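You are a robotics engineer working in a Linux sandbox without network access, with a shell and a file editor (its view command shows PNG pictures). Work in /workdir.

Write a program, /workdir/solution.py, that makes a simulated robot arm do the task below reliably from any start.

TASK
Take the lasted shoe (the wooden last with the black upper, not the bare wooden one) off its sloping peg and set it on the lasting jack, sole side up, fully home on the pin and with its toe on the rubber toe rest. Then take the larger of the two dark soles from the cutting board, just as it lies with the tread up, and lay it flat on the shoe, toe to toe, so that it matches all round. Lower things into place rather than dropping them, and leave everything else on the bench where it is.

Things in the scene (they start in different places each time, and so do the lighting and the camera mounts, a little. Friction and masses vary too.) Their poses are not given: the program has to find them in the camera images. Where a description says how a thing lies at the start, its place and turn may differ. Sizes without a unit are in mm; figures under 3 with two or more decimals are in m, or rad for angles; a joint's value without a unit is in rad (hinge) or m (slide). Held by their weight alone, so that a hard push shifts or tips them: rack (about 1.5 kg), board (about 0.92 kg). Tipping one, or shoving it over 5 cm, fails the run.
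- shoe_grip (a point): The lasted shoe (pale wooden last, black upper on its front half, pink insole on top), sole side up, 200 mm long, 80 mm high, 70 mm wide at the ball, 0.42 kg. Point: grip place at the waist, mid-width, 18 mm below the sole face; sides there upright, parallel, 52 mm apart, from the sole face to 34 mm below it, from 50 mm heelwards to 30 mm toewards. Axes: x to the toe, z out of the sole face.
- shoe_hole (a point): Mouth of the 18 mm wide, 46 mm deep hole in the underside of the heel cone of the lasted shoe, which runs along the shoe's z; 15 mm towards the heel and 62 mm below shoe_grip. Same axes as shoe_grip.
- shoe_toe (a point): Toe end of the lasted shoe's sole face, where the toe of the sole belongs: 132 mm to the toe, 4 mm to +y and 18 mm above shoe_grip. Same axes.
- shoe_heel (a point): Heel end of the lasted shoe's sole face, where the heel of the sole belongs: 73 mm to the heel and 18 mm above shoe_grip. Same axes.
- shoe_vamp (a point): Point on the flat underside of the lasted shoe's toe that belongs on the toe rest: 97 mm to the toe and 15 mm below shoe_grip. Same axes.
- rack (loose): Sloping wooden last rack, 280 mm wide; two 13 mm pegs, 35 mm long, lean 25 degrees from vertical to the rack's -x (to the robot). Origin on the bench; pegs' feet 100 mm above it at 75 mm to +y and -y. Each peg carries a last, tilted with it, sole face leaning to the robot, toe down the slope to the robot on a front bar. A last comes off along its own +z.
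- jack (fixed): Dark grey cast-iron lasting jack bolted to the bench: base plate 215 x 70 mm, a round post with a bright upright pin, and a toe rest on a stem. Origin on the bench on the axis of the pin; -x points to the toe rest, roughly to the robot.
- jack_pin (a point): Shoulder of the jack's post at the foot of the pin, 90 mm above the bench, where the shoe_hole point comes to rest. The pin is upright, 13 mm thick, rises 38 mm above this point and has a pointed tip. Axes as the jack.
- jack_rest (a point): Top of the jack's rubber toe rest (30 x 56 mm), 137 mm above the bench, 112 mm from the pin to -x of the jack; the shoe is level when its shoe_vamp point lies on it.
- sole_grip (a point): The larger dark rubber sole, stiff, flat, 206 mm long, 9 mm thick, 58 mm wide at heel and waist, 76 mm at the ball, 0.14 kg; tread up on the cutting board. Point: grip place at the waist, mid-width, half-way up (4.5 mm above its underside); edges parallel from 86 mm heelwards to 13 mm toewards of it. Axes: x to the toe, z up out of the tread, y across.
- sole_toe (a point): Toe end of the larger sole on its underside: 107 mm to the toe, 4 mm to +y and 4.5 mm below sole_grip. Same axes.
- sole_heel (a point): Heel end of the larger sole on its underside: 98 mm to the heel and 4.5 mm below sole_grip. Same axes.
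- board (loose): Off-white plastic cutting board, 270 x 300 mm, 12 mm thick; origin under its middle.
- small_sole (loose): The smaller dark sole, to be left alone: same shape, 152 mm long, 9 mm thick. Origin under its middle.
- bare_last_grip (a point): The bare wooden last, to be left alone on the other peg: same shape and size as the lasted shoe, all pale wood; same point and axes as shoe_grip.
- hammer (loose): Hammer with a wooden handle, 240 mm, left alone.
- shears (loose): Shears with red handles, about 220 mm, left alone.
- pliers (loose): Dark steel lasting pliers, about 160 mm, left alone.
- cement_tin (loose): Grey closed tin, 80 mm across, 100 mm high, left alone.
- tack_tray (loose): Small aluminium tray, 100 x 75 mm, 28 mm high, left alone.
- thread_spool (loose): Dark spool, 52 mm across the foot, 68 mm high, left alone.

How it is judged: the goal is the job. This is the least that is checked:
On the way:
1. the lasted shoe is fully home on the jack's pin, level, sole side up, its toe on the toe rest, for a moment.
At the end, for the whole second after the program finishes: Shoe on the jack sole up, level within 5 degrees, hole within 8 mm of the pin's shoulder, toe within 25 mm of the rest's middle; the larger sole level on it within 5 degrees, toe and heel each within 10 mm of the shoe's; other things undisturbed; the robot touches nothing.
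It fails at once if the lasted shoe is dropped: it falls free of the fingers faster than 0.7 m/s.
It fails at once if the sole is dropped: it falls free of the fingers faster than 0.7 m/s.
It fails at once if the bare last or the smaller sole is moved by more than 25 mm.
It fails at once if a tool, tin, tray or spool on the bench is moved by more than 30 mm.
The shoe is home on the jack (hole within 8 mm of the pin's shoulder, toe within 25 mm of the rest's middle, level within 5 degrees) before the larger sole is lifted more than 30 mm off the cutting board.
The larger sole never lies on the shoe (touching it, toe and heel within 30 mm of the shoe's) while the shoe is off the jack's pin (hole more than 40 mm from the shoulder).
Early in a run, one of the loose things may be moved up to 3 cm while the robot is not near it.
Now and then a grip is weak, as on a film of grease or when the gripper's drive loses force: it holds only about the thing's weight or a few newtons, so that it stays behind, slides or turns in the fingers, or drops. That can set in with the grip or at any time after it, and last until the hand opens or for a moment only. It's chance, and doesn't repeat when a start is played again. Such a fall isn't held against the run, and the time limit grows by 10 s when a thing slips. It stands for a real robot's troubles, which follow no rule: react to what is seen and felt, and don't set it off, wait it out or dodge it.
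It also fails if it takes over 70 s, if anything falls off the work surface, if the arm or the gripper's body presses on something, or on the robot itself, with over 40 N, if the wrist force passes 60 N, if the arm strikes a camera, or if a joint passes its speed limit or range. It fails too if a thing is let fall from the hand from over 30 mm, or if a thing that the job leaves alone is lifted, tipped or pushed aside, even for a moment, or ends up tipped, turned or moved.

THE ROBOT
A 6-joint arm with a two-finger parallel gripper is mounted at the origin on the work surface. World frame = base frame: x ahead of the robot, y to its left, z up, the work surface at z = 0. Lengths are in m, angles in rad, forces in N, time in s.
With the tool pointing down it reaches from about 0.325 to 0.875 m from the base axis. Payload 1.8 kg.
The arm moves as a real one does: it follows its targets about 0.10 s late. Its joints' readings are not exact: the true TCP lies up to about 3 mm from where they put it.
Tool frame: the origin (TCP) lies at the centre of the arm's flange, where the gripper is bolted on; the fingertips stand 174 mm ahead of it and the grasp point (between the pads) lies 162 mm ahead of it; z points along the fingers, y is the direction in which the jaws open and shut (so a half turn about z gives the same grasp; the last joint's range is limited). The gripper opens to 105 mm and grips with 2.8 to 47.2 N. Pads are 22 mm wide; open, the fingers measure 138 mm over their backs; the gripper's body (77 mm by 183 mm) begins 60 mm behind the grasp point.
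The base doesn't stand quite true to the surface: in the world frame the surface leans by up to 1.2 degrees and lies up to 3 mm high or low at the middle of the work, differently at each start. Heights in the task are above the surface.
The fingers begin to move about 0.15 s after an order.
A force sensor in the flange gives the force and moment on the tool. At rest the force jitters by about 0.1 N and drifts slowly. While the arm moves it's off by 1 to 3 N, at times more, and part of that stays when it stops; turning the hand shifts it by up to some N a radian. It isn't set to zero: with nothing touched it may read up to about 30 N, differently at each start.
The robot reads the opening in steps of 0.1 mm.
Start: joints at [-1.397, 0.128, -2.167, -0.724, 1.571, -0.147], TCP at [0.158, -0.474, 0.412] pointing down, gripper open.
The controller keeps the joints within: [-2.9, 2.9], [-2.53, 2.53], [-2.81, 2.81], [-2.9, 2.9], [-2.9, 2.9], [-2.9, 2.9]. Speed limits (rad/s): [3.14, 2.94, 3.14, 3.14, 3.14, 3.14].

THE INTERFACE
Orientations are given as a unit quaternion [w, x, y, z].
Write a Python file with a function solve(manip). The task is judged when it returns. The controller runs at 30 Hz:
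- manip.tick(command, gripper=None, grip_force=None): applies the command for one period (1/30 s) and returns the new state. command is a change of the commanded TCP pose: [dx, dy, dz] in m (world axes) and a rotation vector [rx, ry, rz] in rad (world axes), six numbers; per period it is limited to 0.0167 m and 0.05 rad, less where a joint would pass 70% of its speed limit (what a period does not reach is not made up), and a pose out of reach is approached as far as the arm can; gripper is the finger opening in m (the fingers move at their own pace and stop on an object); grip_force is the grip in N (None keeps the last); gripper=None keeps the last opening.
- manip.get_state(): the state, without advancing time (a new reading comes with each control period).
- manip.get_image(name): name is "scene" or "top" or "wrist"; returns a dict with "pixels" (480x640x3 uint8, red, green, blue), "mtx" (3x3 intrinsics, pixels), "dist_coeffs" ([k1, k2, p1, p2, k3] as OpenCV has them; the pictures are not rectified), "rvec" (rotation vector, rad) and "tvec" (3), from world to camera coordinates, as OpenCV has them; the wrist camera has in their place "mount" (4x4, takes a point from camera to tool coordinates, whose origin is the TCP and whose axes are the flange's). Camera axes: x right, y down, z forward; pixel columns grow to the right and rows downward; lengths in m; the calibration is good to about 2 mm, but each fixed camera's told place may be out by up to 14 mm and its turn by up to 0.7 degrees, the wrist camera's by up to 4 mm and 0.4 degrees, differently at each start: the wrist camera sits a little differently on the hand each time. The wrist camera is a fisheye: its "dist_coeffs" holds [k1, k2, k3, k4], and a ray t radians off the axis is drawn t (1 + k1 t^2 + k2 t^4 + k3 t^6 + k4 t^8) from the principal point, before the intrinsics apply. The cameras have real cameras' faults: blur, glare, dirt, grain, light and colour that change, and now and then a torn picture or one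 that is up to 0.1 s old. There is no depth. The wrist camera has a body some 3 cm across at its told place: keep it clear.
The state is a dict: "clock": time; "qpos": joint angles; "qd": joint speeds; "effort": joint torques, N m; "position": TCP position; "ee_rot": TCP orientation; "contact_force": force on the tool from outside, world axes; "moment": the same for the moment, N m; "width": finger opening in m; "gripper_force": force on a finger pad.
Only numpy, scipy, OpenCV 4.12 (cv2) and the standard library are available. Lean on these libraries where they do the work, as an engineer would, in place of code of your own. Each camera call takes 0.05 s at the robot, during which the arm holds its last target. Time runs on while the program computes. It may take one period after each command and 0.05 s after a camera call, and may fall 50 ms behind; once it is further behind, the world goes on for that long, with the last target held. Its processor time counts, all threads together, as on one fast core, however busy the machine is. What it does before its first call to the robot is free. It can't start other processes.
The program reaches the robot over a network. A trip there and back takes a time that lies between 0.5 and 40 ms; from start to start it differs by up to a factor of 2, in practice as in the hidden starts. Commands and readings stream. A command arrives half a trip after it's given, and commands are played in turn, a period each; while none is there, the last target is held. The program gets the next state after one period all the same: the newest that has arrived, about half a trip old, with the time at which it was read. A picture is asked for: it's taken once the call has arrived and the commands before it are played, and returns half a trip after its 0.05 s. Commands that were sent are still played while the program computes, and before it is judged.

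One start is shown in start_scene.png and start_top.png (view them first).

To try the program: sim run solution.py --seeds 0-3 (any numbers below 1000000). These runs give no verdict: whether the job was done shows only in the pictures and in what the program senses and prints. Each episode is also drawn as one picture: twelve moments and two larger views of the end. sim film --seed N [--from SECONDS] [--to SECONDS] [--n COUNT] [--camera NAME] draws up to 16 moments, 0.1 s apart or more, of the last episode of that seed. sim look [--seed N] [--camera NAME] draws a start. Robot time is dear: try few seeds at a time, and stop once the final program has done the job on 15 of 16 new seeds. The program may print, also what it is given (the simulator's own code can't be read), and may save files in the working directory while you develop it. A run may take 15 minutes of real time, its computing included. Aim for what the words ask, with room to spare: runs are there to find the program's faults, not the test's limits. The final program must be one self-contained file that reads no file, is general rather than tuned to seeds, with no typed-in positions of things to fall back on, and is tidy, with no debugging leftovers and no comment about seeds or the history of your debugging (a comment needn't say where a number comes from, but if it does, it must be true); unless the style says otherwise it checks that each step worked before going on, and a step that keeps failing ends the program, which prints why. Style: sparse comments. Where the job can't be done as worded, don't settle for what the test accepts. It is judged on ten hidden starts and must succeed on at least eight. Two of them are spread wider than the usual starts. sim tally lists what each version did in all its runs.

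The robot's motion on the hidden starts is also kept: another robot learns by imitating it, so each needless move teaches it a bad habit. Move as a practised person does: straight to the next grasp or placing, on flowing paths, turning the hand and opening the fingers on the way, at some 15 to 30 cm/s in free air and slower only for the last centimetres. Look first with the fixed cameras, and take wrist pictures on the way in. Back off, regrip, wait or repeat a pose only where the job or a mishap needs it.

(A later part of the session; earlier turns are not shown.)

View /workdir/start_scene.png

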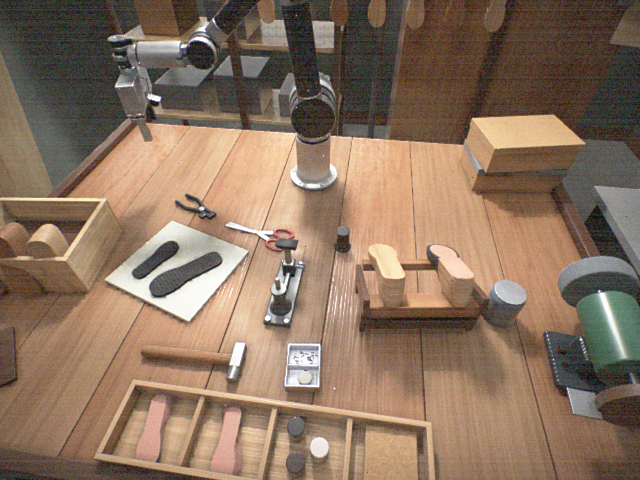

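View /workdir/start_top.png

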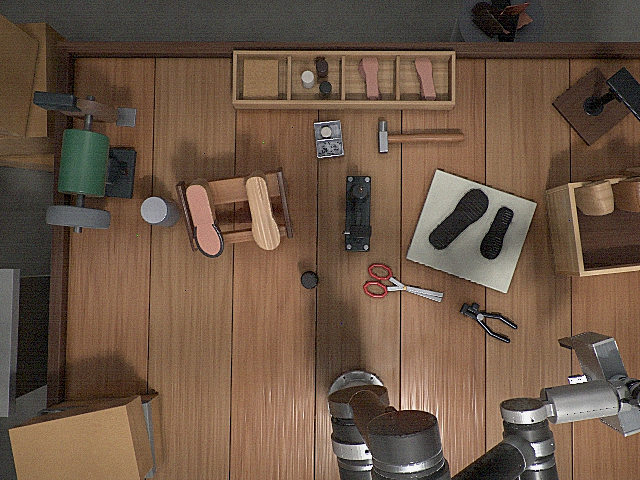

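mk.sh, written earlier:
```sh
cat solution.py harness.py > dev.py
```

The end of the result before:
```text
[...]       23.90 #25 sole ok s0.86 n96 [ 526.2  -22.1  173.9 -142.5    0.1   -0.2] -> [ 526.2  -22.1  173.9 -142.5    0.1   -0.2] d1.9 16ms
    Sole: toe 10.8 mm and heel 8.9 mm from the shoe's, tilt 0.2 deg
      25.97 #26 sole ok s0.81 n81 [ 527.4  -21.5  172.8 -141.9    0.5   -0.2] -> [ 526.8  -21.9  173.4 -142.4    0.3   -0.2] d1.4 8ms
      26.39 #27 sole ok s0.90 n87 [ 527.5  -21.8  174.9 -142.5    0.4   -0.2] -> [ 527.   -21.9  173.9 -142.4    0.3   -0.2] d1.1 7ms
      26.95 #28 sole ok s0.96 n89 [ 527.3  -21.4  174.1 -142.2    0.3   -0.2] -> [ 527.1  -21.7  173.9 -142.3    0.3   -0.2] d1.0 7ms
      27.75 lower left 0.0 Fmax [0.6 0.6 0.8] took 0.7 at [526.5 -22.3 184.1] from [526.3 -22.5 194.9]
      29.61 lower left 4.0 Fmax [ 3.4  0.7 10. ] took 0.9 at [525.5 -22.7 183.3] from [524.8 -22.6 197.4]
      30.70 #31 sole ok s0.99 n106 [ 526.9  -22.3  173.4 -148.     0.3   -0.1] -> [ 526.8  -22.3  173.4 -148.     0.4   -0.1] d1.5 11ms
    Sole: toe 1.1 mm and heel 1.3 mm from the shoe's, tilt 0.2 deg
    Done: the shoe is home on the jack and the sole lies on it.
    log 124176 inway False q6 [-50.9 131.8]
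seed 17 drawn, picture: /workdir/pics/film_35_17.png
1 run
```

```bash
cd /workdir && cat -n solution.py | sed -n 1,520p
```

```bash
cd /workdir && cat -n solution.py | sed -n 520,1100p
```

```bash
cd /workdir && cat harness.py mk.sh show.py; diff dev.py f1.py; ls
```

```text
     1	"""Set the lasted shoe on the lasting jack and lay the larger sole on it."""
     2	from collections import namedtuple
     3	
     4	import cv2
     5	import numpy as np
     6	from scipy import fft
     7	from scipy.interpolate import BSpline
     8	from scipy.optimize import least_squares
     9	from scipy.spatial.transform import Rotation
    10	
    11	cv2.setNumThreads(1)
    12	
    13	MM = 1e-3
    14	DEG = np.pi / 180
    15	PERIOD = 1 / 30
    16	UP = np.array([0.0, 0.0, 1.0])
    17	
    18	
    19	class Failure(Exception):
    20	    """The job cannot go on."""
    21	
    22	
    23	class Mishap(Exception):
    24	    """A step went wrong and may be tried again."""
    25	
    26	
    27	# ---------------------------------------------------------------- poses
    28	
    29	def pose(position=(0, 0, 0), yaw=0.0, pitch=0.0, roll=0.0):
    30	    T = np.eye(4)
    31	    T[:3, :3] = Rotation.from_euler("ZYX", [yaw, pitch, roll]).as_matrix()
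    32	    T[:3, 3] = position
    33	    return T
    34	
    35	
    36	def exp(step):
    37	    T = np.eye(4)
    38	    T[:3, :3] = cv2.Rodrigues(np.array(step[3:], float))[0]
    39	    T[:3, 3] = step[:3]
    40	    return T
    41	
    42	
    43	def gap(A, B):
    44	    """Shift and rotation vector from pose A to pose B, in A's axes."""
    45	    T = inv(A) @ B
    46	    return np.r_[T[:3, 3], Rotation.from_matrix(T[:3, :3]).as_rotvec()]
    47	
    48	
    49	def apply(T, points):
    50	    return points @ T[:3, :3].T + T[:3, 3]
    51	
    52	
    53	def yaw_of(T):
    54	    return np.arctan2(T[1, 0], T[0, 0])
    55	
    56	
    57	def tilt_of(T):
    58	    return np.arccos(np.clip(T[2, 2], -1, 1))
    59	
    60	
    61	def wrap(angle):
    62	    return (angle + np.pi) % (2 * np.pi) - np.pi
    63	
    64	
    65	def spread(mm, degrees):
    66	    return np.diag(np.r_[np.ones(3) * mm * MM, np.ones(3) * degrees * DEG] ** 2)
    67	
    68	
    69	inv = np.linalg.inv
    70	norm = np.linalg.norm
    71	
    72	# ---------------------------------------------------------------- shapes
    73	# Outlines are given in mm and run so that the darker side is on the left, as seen by the camera.
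    74	
    75	GREY, REDNESS = (0.3, 0.5, 0.2), (1.6, 0.0, -0.8)
    76	# depth: height of the wall under each point; tone: colour weights; roofs: own parts that hide lower ones
    77	Shape = namedtuple("Shape", "points tangents depth tone roofs", defaults=(GREY, ()))
    78	
    79	
    80	def line(corners, step, depth=0):
    81	    corners = np.array(corners, float)
    82	    run = np.r_[0, np.cumsum(norm(np.diff(corners, axis=0), axis=1))]
    83	    count = max(1, round(run[-1] / step))
    84	    at = (np.arange(count) + 0.5) * run[-1] / count
    85	    before, points, after = (np.column_stack([np.interp(at + d, run, c) for c in corners.T])
    86	                             for d in (-0.5, 0, 0.5))
    87	    return Shape(points * MM, (after - before) * MM, np.full(count, depth * MM))
    88	
    89	
    90	def flat(corners, z, step, depth=0):
    91	    return line([(x, y, z) for x, y in corners], step, depth)
    92	
    93	
    94	def slab(x0, x1, half, z, step, depth):
    95	    corners = [(x0, -half), (x1, -half), (x1, half), (x0, half), (x0, -half)]
    96	    return join(*(flat(side, z, step, depth) for side in zip(corners, corners[1:])))
    97	
    98	
    99	def bright_disc(x, y, z, radius, count):
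   100	    turn = np.linspace(2 * np.pi, 0, 49)
   101	    ring = zip(x + radius * np.cos(turn), y + radius * np.sin(turn))
   102	    return flat(ring, z, 2 * np.pi * radius / count)
   103	
   104	
   105	def join(*shapes, **looks):
   106	    return Shape(*(np.concatenate([shape[k] for shape in shapes]) for k in range(3)), **looks)
   107	
   108	
   109	def finger_edges(width):
   110	    face = width / 2 / MM
   111	    edges = [[(9.75, face + 1.5, 174), (9.75, face + 9.5, 174)],
   112	             [(12.3, face + 13.8, 168), (12.3, face + 15.4, 120)],
   113	             [(-9.75, face, 131), (-9.75, face, 169)],
   114	             [(-9.75, face + 6.5, 127.6), (-9.75, face + 0.5, 127.6)]]
   115	    return join(*(line((np.array(edge) * [1, side, 1])[::-side], step)
   116	                  for side in (1, -1) for edge, step in zip(edges, (1.5, 4, 3, 2))), tone=REDNESS)
   117	
   118	
   119	def box(x, y, z):
   120	    return np.array([(a, b, c) for a in x for b in y for c in z]) * MM
   121	
   122	
   123	HEEL_EDGE = [(34, -26.1), (-53.5, -25.9), (-62, -21.2), (-67.6, -15), (-70.1, -7), (-70.1, 7),
   124	             (-67.6, 15), (-62, 21.2), (-53.5, 25.9), (34, 26.1)]
   125	RIM_INSIDE = [(38.1, 25), (38.1, 19.5), (52.2, 24.6), (66.3, 28.5), (80.4, 30.6), (94.3, 30.3),
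   126	              (107.5, 27.1), (118.5, 19.1), (122.7, 11.6), (125, 5), (122.3, -1.3), (118.4, -9),
   127	              (107.3, -18.8), (94.4, -24.4), (80.4, -26.4), (66.4, -26.3), (52.3, -23.5),
   128	              (38.1, -19.5), (38.1, -25)]
   129	RIM_OUTSIDE = [(52.4, -29.6), (66.4, -31.8), (80.4, -32.7), (94.6, -31.1), (110.2, -25.8),
   130	               (123.5, -15.2), (129, -4.8), (132.4, 4), (130.7, 13.1), (124.2, 25.8),
   131	               (110.2, 34.8), (94.5, 37.8), (80.4, 36.6), (66.4, 34.5), (52.4, 30.9)]
   132	SOLE_EDGE = [(-98.3, -9), (-95.9, -18.5), (-88.3, -25.9), (-79, -29.1), (13, -29.2), (27, -32.7),
   133	             (41.9, -35.7), (57, -36.1), (70.2, -35), (83.7, -31.4), (96.4, -23.7), (105, -14.3),
   134	             (107.7, -3.1), (107.2, 9.8), (105.4, 20.7), (97.3, 30.8), (84.3, 38.4), (70.2, 40.3),
   135	             (57, 39.9), (42, 37.8), (27.1, 33.5), (13, 29.2), (-79, 29.1), (-88.3, 25.9),
   136	             (-95.9, 18.5), (-98.3, 9), (-98.3, -9)]
   137	
   138	SHOE = join(flat(HEEL_EDGE, 18, 4), flat(RIM_INSIDE, 18, 4), flat(RIM_OUTSIDE, 18, 7))
   139	BARE_LAST = flat(HEEL_EDGE + [(x - 1, 0.95 * y) for x, y in RIM_OUTSIDE[::-1]], 18, 5)
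   140	SOLE = flat(SOLE_EDGE, 4.5, 4, depth=9)
   141	SOLE_FLIPPED = flat([(x, -y) for x, y in SOLE_EDGE[::-1]], 4.5, 4, depth=9)
   142	# The jack's frame is put at the foot of its pin.
   143	PIN_FOOT_HEIGHT = 90 * MM
   144	JACK = join(*(bright_disc(x, y, -71.3, 6.7, 10) for x in (42.5, -149.8) for y in (24, -24)),
   145	            bright_disc(0, 0, 38, 2.6, 8), slab(-162.1, 52.8, 35, -78, 10, depth=6),
   146	            slab(-126.8, -97.2, 27.8, 47, 6, depth=8), tone=REDNESS,
   147	            roofs=np.array([(-112, 17, 30, 46), (-112, 14, 14, -30), (0, 16, 16, 0), (0, 14, 14, -40)]) * MM)
   148	
   149	SOLE_ENDS = np.array([(107, 4, -4.5), (-98, 0, -4.5)]) * MM
   150	HOLE = np.array([-15, 0, -62]) * MM
   151	PIN_LENGTH = 38 * MM
   152	PEG_LEAN = 25 * DEG
   153	PEG_SPACING = 150 * MM
   154	SHOE_ON_PEG_HEIGHT = 150 * MM
   155	SOLE_ON_BOARD_HEIGHT = 16.5 * MM
   156	SHOE_ON_JACK = pose(yaw=np.pi) @ pose(-HOLE)
   157	SOLE_ON_SHOE = pose(np.array([25, 0, 22.5]) * MM)
   158	
   159	SLIPS = np.array([pose((x * MM, 0, z * MM), 0, pitch * DEG) for x in range(-12, 13, 4)
   160	                  for z in range(-24, 13, 4) for pitch in range(-40, 41, 4)])
   161	
   162	# ---------------------------------------------------------------- vision
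   163	
   164	Fit = namedtuple("Fit", "pose cov support count")
   165	
   166	
   167	class View:
   168	    """A picture and the pose of the camera that took it."""
   169	
   170	    def __init__(self, image, camera=None):
   171	        self.fisheye = "mount" in image
   172	        self.mtx, self.dist = np.array(image["mtx"]), np.array(image["dist_coeffs"])
   173	        if camera is None:
   174	            camera = inv(exp(np.r_[np.ravel(image["tvec"]), np.ravel(image["rvec"])]))
   175	        self.camera = camera
   176	        self.colour = cv2.GaussianBlur(image["pixels"].astype(np.float32), (5, 5), 0.8)
   177	        self.clear = np.zeros(self.colour.shape[:2], np.uint8)
   178	        self.clear[4:-4, 4:-4] = 1
   179	
   180	    def project(self, points, frame=np.eye(4)):
   181	        rays = apply(inv(self.camera) @ frame, points.reshape(-1, 3))
   182	        flat_rays = rays[:, :2] / np.maximum(rays[:, 2:], 1e-3)
   183	        if self.fisheye:
   184	            pixels = cv2.fisheye.distortPoints(flat_rays[None], self.mtx, self.dist)
   185	        elif self.dist.any():
   186	            pixels = cv2.projectPoints(rays, np.zeros(3), np.zeros(3), self.mtx, self.dist)[0]
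   187	        else:
   188	            pixels = flat_rays @ self.mtx[:2, :2].T + self.mtx[:2, 2]
   189	        return pixels.reshape(*points.shape[:-1], 2)
   190	
   191	    def sample(self, pixels, tone):
   192	        colour = cv2.remap(self.colour, pixels.astype(np.float32), None, cv2.INTER_LINEAR)
   193	        return np.maximum(colour @ np.float32(tone), -10) + 20
   194	
   195	    def shows(self, pixels):
   196	        return cv2.remap(self.clear, pixels.astype(np.float32), None, cv2.INTER_NEAREST) > 0
   197	
   198	    def hide(self, corners, frame):
   199	        hull = cv2.convexHull(self.project(corners, frame).round().astype(np.int32))
   200	        cv2.fillConvexPoly(self.clear, hull, 0)
   201	
   202	    def hide_gripper_body(self):
   203	        rows, columns = np.ogrid[:len(self.clear), :self.clear.shape[1]]
   204	        self.clear[rows > 335 - ((columns - 315) / 33) ** 2] = 0
   205	
   206	    def hide_fingers(self, tool, width):
   207	        for side in (1, -1):
   208	            across = side * (width / 2 / MM + np.array([-1.5, 18]))
   209	            self.hide(box((-13, 15), across, (100, 176)), tool)
   210	
   211	    def outline(self, shape, T):
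   212	        """The shape's points, moved to the foot of walls that face the camera, and which it can see."""
   213	        eye = apply(inv(T), self.camera[:3, 3])
   214	        facing = ((eye - shape.points) * np.cross(shape.tangents, UP)).sum(1) > 0
   215	        exposed = np.ones(len(facing), bool)
   216	        for x, half_x, half_y, z in shape.roofs:
   217	            through = eye + (shape.points - eye) * (z - eye[2]) / (shape.points[:, 2:] - eye[2])
   218	            exposed &= (shape.points[:, 2] > z) | (abs(through[:, :2] - [x, 0]) > [half_x, half_y]).any(1)
   219	        return shape.points - np.outer(shape.depth * facing, UP), exposed
   220	
   221	    def normals(self, points, tangents, frame):
   222	        pixels = self.project(points, frame)
   223	        along = self.project(points + tangents, frame) - pixels
   224	        along /= norm(along, axis=-1, keepdims=True) + 1e-9
   225	        return pixels, along[..., ::-1] * [-1, 1]
   226	
   227	    def edges(self, shape, T, bleed, reach):
   228	        """For each visible outline point, the nearest strong edge across the outline."""
   229	        points, exposed = self.outline(shape, T)
   230	        pixels, normal = self.normals(points, shape.tangents, T)
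   231	        pixels = pixels + bleed * normal
   232	        offsets = np.arange(-reach - 1, reach + 1.1, 0.5)
   233	        across = pixels[:, None] + offsets[:, None] * normal[:, None]
   234	        along = (normal[:, ::-1] * [1, -1])[:, None]
   235	        profile = sum(self.sample(across + k * along, shape.tone) for k in (-1, 0, 1)) / 3
   236	        light, offsets = profile ** 2, offsets[1:-1]
   237	        slope = light[:, 2:] - light[:, :-2]
   238	        peak = (slope[:, 1:-1] >= slope[:, :-2]) & (slope[:, 1:-1] > slope[:, 2:])
   239	        contrast = 24 * (np.sqrt(profile[:, 3:-1]) - np.sqrt(profile[:, 1:-3]))
   240	        merit = peak * contrast * np.exp(-0.5 * (offsets[1:-1] / reach) ** 2)
   241	        best, rows = merit.argmax(1) + 1, np.arange(len(points))
   242	        a, b, c = (slope[rows, best + k] for k in (-1, 0, 1))
   243	        shift = offsets[best] + 0.25 * (a - c) / np.minimum(a - 2 * b + c, -1e-3)
   244	        visible = self.shows(pixels[None])[0] & exposed
   245	        merit = merit.max(1) * visible
   246	        found = merit > max(1.5, 0.08 * merit.max())
   247	        return points[found], (pixels + shift[:, None] * normal)[found], normal[found], visible.sum()
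   248	
   249	    def refine(self, shape, start, expected, cov, reaches=(5, 2.5, 1.5)):
   250	        """Fit the shape's pose to the picture's edges, held to the expected pose as firmly as cov says.
   251	
   252	        A seventh unknown takes up the bleeding of bright areas into dark ones.
   253	        """
   254	        root = np.linalg.cholesky(cov)
   255	        x = np.r_[np.linalg.solve(root, gap(expected, start)), 0]
   256	
   257	        def placed(x):
   258	            return expected @ exp(root @ x[:6])
   259	
   260	        for reach in reaches:
   261	            points, targets, normal, visible = self.edges(shape, placed(x), x[6], reach)
   262	            if len(points) < 15:
   263	                return Fit(expected, cov, 0.0, 0)
   264	
   265	            def misses(x):
   266	                return ((self.project(points, placed(x)) - targets) * normal).sum(1) + x[6]
   267	
   268	            def loss(z):
   269	                edge, soft = np.arange(len(z)) < len(points), (reach / 4) ** 2
   270	                weight = 1 / (1 + edge * z / soft)
   271	                return np.array([np.where(edge, -soft * np.log(weight), z), weight, 0 * z])
   272	
   273	            here = misses(x)
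   274	            slopes = np.column_stack([misses(x + d) - here for d in np.eye(7) * 0.01]) / 0.01
   275	            system = np.vstack([slopes, np.eye(7)])
   276	            x = x + least_squares(lambda d: np.r_[here, x] + system @ d, np.zeros(7),
   277	                                  lambda d: system.copy(), loss=loss, x_scale=5.0, max_nfev=6).x
   278	        good = abs(misses(x)) < 1.0
   279	        cov = root @ inv(slopes[good].T @ slopes[good] + np.eye(7))[:6, :6] @ root.T
   280	        return Fit(placed(x), cov, good.sum() / visible, good.sum())
   281	
   282	    def search(self, shape, guess, half, turns, cell, keep=1):
   283	        """Best matches of the shape, slid level by up to half (x, y) and turned about the vertical."""
   284	        eye, centre = self.camera[:3, 3], guess[:3, 3]
   285	        level = np.median(apply(guess, shape.points)[:, 2])
   286	
   287	        def cast(points):
   288	            return (eye + (points - eye) * (level - eye[2]) / (points[:, 2:] - eye[2]))[:, :2]
   289	
   290	        poses = [pose(centre, turn) @ pose(-centre) @ guess for turn in turns]
   291	        marks = np.array([cast(apply(T, shape.points)) for T in poses])
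   292	        low = marks.min((0, 1))
   293	        size = np.ceil((marks.max((0, 1)) - low) / cell).astype(int) + 1
   294	        slide = np.ceil(np.ones(2) * half / cell).astype(int)
   295	        axes = [low[k] + cell * np.arange(-slide[k], size[k] + slide[k]) for k in (0, 1)]
   296	        pixels = self.project(np.stack(np.broadcast_arrays(axes[0][:, None], axes[1], level), -1))
   297	        plan = 24 * np.sqrt(self.sample(pixels, shape.tone))
   298	        slope_x, slope_y = np.gradient(plan)
   299	        field = slope_x + 1j * slope_y
   300	        field *= self.shows(pixels) / (abs(field) + np.median(abs(field)) + 0.5)
   301	        padded = [fft.next_fast_len(n) for n in field.shape]
   302	        spectrum = fft.fft2(field, padded)
   303	        scores = []
   304	        for T, mark in zip(poses, marks):
   305	            across = (cast(apply(T, shape.points + shape.tangents)) - mark) @ [-1j, 1]
   306	            stencil = np.zeros(padded, np.complex64)
   307	            np.add.at(stencil, tuple(((mark - low) / cell).round().astype(int).T), across / abs(across))
   308	            match = fft.ifft2(spectrum * fft.fft2(stencil).conj()).real
   309	            scores.append(match[:2 * slide[0] + 1, :2 * slide[1] + 1])
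   310	        scores, matches, apart = np.array(scores), [], round(40 * MM / cell)
   311	        for _ in range(keep):
   312	            k, i, j = np.unravel_index(scores.argmax(), scores.shape)
   313	            matches.append(pose([*(np.array([i, j]) - slide) * cell, 0]) @ poses[k])
   314	            scores[:, max(i - apart, 0):i + apart, max(j - apart, 0):j + apart] = -np.inf
   315	        return matches
   316	
   317	    def match(self, shape, guess, half, turns, cov):
   318	        start = self.search(shape, guess, half, np.array(turns) * DEG, 2.5 * MM)[0]
   319	        return self.refine(shape, start, start, cov, (4, 2, 1.5) if self.fisheye else (2.5, 1.5))
   320	
   321	    def choose(self, shape, poses):
   322	        """The pose whose outline lies best on the picture's edges."""
   323	        points, tangents = (np.einsum("nij,kj->nki", poses[:, :3, :3], v[::4]) for v in shape[:2])
   324	        pixels, normal = self.normals(points + poses[:, None, :3, 3], tangents, np.eye(4))
   325	        step = self.sample(pixels + 4 * normal, shape.tone) - self.sample(pixels - 4 * normal, shape.tone)
   326	        return poses[(step / (abs(step) + 20) * self.shows(pixels)).sum(1).argmax()]
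   327	
   328	
   329	class Thing:
   330	    """A resting object, its pose fused from all sightings."""
   331	
   332	    def __init__(self, name, shape, T, cov):
   333	        self.name, self.shape = name, shape
   334	        self.expect(T, cov)
   335	
   336	    def expect(self, T, cov):
   337	        self.pose = self.prior = T
   338	        self.cov = self.prior_cov = cov
   339	        self.sightings = []
   340	
   341	    def doubt(self):
   342	        return np.sqrt(np.diag(self.cov)[:3].max())
   343	
   344	    def observe(self, view, hand, motion):
   345	        """Add a wrist view, taken with the hand at that pose and making that motion each period."""
   346	        points = apply(self.pose, self.shape.points)
   347	        sight = apply(inv(self.pose), view.camera[:3, 3])
   348	        if (view.camera[2, 3] < points[:, 2].max() + 0.05 or sight[2] < 0.5 * norm(sight)
   349	                or view.shows(view.project(points)[None]).mean() < 0.2):
   350	            return False
   351	        drift = gap(self.pose, motion @ self.pose) / PERIOD
   352	        guess = pose(yaw=yaw_of(self.pose) - yaw_of(self.prior)) @ self.prior
   353	        guess[:3, 3] = self.pose[:3, 3]
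   354	        loose = spread([30, 30, 10], [0, 0, 5])
   355	        loose[3:5, 3:5] = self.prior_cov[3:5, 3:5]
   356	        known = self.doubt() < 6 * MM
   357	        fits = [view.refine(self.shape, guess, guess, loose)] if known else []
   358	        if not fits or fits[0].support < 0.75:
   359	            half = min(3 * self.doubt() + 0.1 * norm(drift[:3]) + 4 * MM, 60 * MM)
   360	            turns = [-9, -6, -3, 0, 3, 6, 9] if self.cov[5, 5] > (2 * DEG) ** 2 else [0]
   361	            fits.append(view.match(self.shape, guess, half, turns, loose))
   362	        fit = max(fits, key=lambda fit: fit.count)
   363	        if fit.support < (0.5 if known else 0.6) or fit.count < 0.22 * len(points):
   364	            return False
   365	        arm_error = 0.2 + 12 * norm(hand[:3, 3] - self.pose[:3, 3])
   366	        arm_error += 9 * np.arccos(min(hand[:3, 2] @ self.pose[:3, 2], 1))
   367	        depth_error = np.r_[sight, 0, 0, 0] * (0.002 + 0.03 * norm(drift[:3]))
   368	        cov = fit.cov + spread(arm_error, [0.6, 0.6, 0.3]) + np.outer(depth_error, depth_error)
   369	        self.sightings.append((fit.pose, cov, drift))
   370	        self.fuse()
   371	        return True
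   372	
   373	    def fuse(self):
   374	        """Weighted mean that discounts stray fits and pictures that turn out to be old."""
   375	        poses, covs, drifts = zip(*self.sightings)
   376	        errors = np.array([gap(poses[-1], T) for T in poses])
   377	        drifts = np.array(drifts)
   378	        delay, trust = np.full(len(poses), 0.025), np.ones(len(poses))
   379	        for _ in range(5):
   380	            smear = drifts * delay[:, None]
   381	            weights = inv(np.array(covs) + smear[:, :, None] * smear[:, None]) * trust[:, None, None]
   382	            self.cov = inv(inv(self.prior_cov) + weights.sum(0))
   383	            mean = self.cov @ (np.linalg.solve(self.prior_cov, gap(poses[-1], self.prior))
   384	                               + np.einsum("nij,nj->i", weights, errors))
   385	            pull = np.einsum("nij,nj->ni", weights, errors - mean) / trust[:, None]
   386	            delay = np.hypot(0.008, 1.5 * delay * np.maximum((smear * pull).sum(1), 0))
   387	            trust = 1 / (1 + ((errors - mean) * pull).sum(1) / 25) ** 2
   388	        self.pose = poses[-1] @ exp(mean)
   389	
   390	
   391	def pinkness(view, T):
   392	    forepart = view.project(box((-40, 0, 60, 90), (-8, 0, 8), (18,)), T)[None]
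   393	    return float(np.median(view.sample(forepart, (0.5, 0, 0.5)) / view.sample(forepart, (0, 1, 0))) - 1)
   394	
   395	
   396	def survey(view, shape, guess, half, turns, cell, cov=spread([10, 10, 4], [1, 1, 5])):
   397	    """The best fit of a shape anywhere within half (x, y) of the guess."""
   398	    best, best_merit = None, -np.inf
   399	    for T in view.search(shape, guess, half, turns * DEG, cell, keep=5):
   400	        fit = view.match(shape, T, 20 * MM, [-6, -3, 0, 3, 6], cov)
   401	        merit = fit.support + (2 * pinkness(view, fit.pose) if shape is SHOE else 0)
   402	        if merit > best_merit:
   403	            best, best_merit = fit, merit
   404	        if merit > 0.85:
   405	            break
   406	    return best
   407	
   408	
   409	# ---------------------------------------------------------------- arm
   410	# The hand frame lies at the grasp point: z back along the fingers, x towards the wrist camera.
   411	# A waypoint is its position, heading, pitch and roll.
   412	
   413	FLANGE = pose((0, 0, 162 * MM), roll=np.pi)
   414	BODY_HALF = np.array([39, 92]) * MM
   415	SHOULDER_OFFSET = 73 * MM
   416	WRIST_RANGE = 2.875
   417	PICTURE_AGE = 0.054
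   418	PATH_METRIC = np.array([1, 1, 1, 0.2, 0.25, 0.25])
   419	CRUISE, ACCELERATION = 0.28, 0.7
   420	
   421	
   422	def base_angle(H):
   423	    x, y, _ = apply(H, 0.2 * UP)
   424	    return np.arctan2(y, x) - np.arcsin(SHOULDER_OFFSET / np.hypot(x, y))
   425	
   426	
   427	def wrist_angle(H, near=0.0):
   428	    return near + wrap(base_angle(H) - yaw_of(H) - near)
   429	
   430	
   431	def waypoint(H, back=0.0, wrist=0.0):
   432	    """The pose H drawn back along the fingers, as far as the last joint allows on the side of wrist."""
   433	    _, pitch, roll = Rotation.from_matrix(H[:3, :3]).as_euler("ZYX")
   434	    heading = base_angle(H) - np.clip(wrist_angle(H, wrist), -WRIST_RANGE, WRIST_RANGE)
   435	    return np.r_[apply(H, back * UP), heading, pitch, roll]
   436	
   437	
   438	def shifted(point, shift):
   439	    return point + np.r_[shift, 0, 0, 0]
   440	
   441	
   442	def between(a, b, along, turned, height):
   443	    return np.r_[a[:2] + along * (b - a)[:2], height, a[3:] + turned * (b - a)[3:]]
   444	
   445	
   446	class Arm:
   447	    def __init__(self, manip):
   448	        self.manip = manip
   449	        self.track = []
   450	        self.note(manip.get_state())
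   451	        self.target = waypoint(self.hand)
   452	        self.opening = self.squeeze = self.mount = None
   453	        self.watch = lambda: None
   454	
   455	    def note(self, state):
   456	        w, x, y, z = state["ee_rot"]
   457	        tool = exp(np.r_[state["position"], Rotation.from_quat([x, y, z, w]).as_rotvec()])
   458	        self.state, self.hand = state, tool @ inv(FLANGE)
   459	        self.force, self.width = np.array(state["contact_force"]), state["width"]
   460	        self.track = self.track[-11:] + [(state["clock"], self.hand, self.force)]
   461	
   462	    def usual_force(self):
   463	        return np.median([force for _, _, force in self.track], axis=0)
   464	
   465	    def step(self, target=None):
   466	        target = self.target if target is None else target
   467	        old, new = (pose(p[:3], *p[3:]) @ FLANGE for p in (self.target, target))
   468	        turn = Rotation.from_matrix(new[:3, :3] @ old[:3, :3].T).as_rotvec()
   469	        command = np.r_[new[:3, 3] - old[:3, 3], turn]
   470	        share = min(1, 0.016 / (norm(command[:3]) + 1e-12), 0.048 / (norm(turn) + 1e-12))
   471	        self.target = self.target + share * (target - self.target)
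   472	        self.note(self.manip.tick(share * command, self.opening, self.squeeze))
   473	        self.watch()
   474	
   475	    def calibrate(self):
   476	        """Find the wrist camera's true place on the hand from where it sees the fingers."""
   477	        for _ in range(4):
   478	            image = self.manip.get_image("wrist")
   479	            told = inv(image["mount"])
   480	            fit = View(image, np.eye(4)).refine(finger_edges(self.width), told, told,
   481	                                                spread(2.5, 0.25), (9, 5, 2.5, 1.5))
   482	            if fit.support > 0.65:
   483	                self.mount = FLANGE @ inv(fit.pose)
   484	                return
   485	        self.mount = FLANGE @ image["mount"]
   486	
   487	    def picture(self):
   488	        """A wrist view, the hand's pose when it was taken, and the hand's motion in one period."""
   489	        image = self.manip.get_image("wrist")
   490	        then, before, _ = self.track[-1]
   491	        self.note(self.manip.get_state())
   492	        span = max(self.state["clock"] - then, PICTURE_AGE)
   493	        rate = gap(before, self.hand) / span
   494	        hand = self.hand @ exp(-rate * PICTURE_AGE)
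   495	        view = View(image, hand @ self.mount)
   496	        view.hide_gripper_body()
   497	        return view, hand, hand @ exp(rate * PERIOD) @ inv(hand)
   498	
   499	    def glide(self, route, leave=0.05, arrive=0.02, onward=False, looks=(), look=None, ready=None, bump=14):
   500	        """Flow along the spline of route(), which may change as pictures come in.
   501	
   502	        leave and arrive are the speeds near the ends; onward keeps that speed for the next move.
   503	        look() is called at each distance in looks (negative: before the end). Until ready() holds,
   504	        the hand goes no further than the last of them.
   505	        """
   506	        origin = self.target
   507	        points = eased = np.array([origin, *route()])
   508	        knots = np.r_[0, 0, np.linspace(0, 1, len(points) - 1), 1, 1]
   509	        blend = BSpline(knots, np.eye(len(points)), 2)
   510	        u = np.linspace(0, 1, 300)
   511	        path = blend(u) @ points * PATH_METRIC
   512	        steps = np.maximum(norm(np.diff(path, axis=0), axis=1), 1e-7)
   513	        run = np.r_[0, np.cumsum(steps)]
   514	        length = run[-1]
   515	        bend = norm(np.diff(np.diff(path, axis=0) / steps[:, None], axis=0), axis=1) / steps[1:]
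   516	        limit = np.minimum.reduce([np.sqrt(1.0 / (np.pad(bend, 1) + 1e-6)).clip(0.04, CRUISE),
   517	                                   leave + 3.5 * run, arrive + 2.6 * (length - run)])
   518	        limit = np.sqrt(np.minimum.accumulate((limit ** 2 + 2 * ACCELERATION * run)[::-1])[::-1]
   519	                        - 2 * ACCELERATION * run)
   520	        looks = sorted(min(max(d if d > 0 else length + d, 0), length) for d in looks)
```

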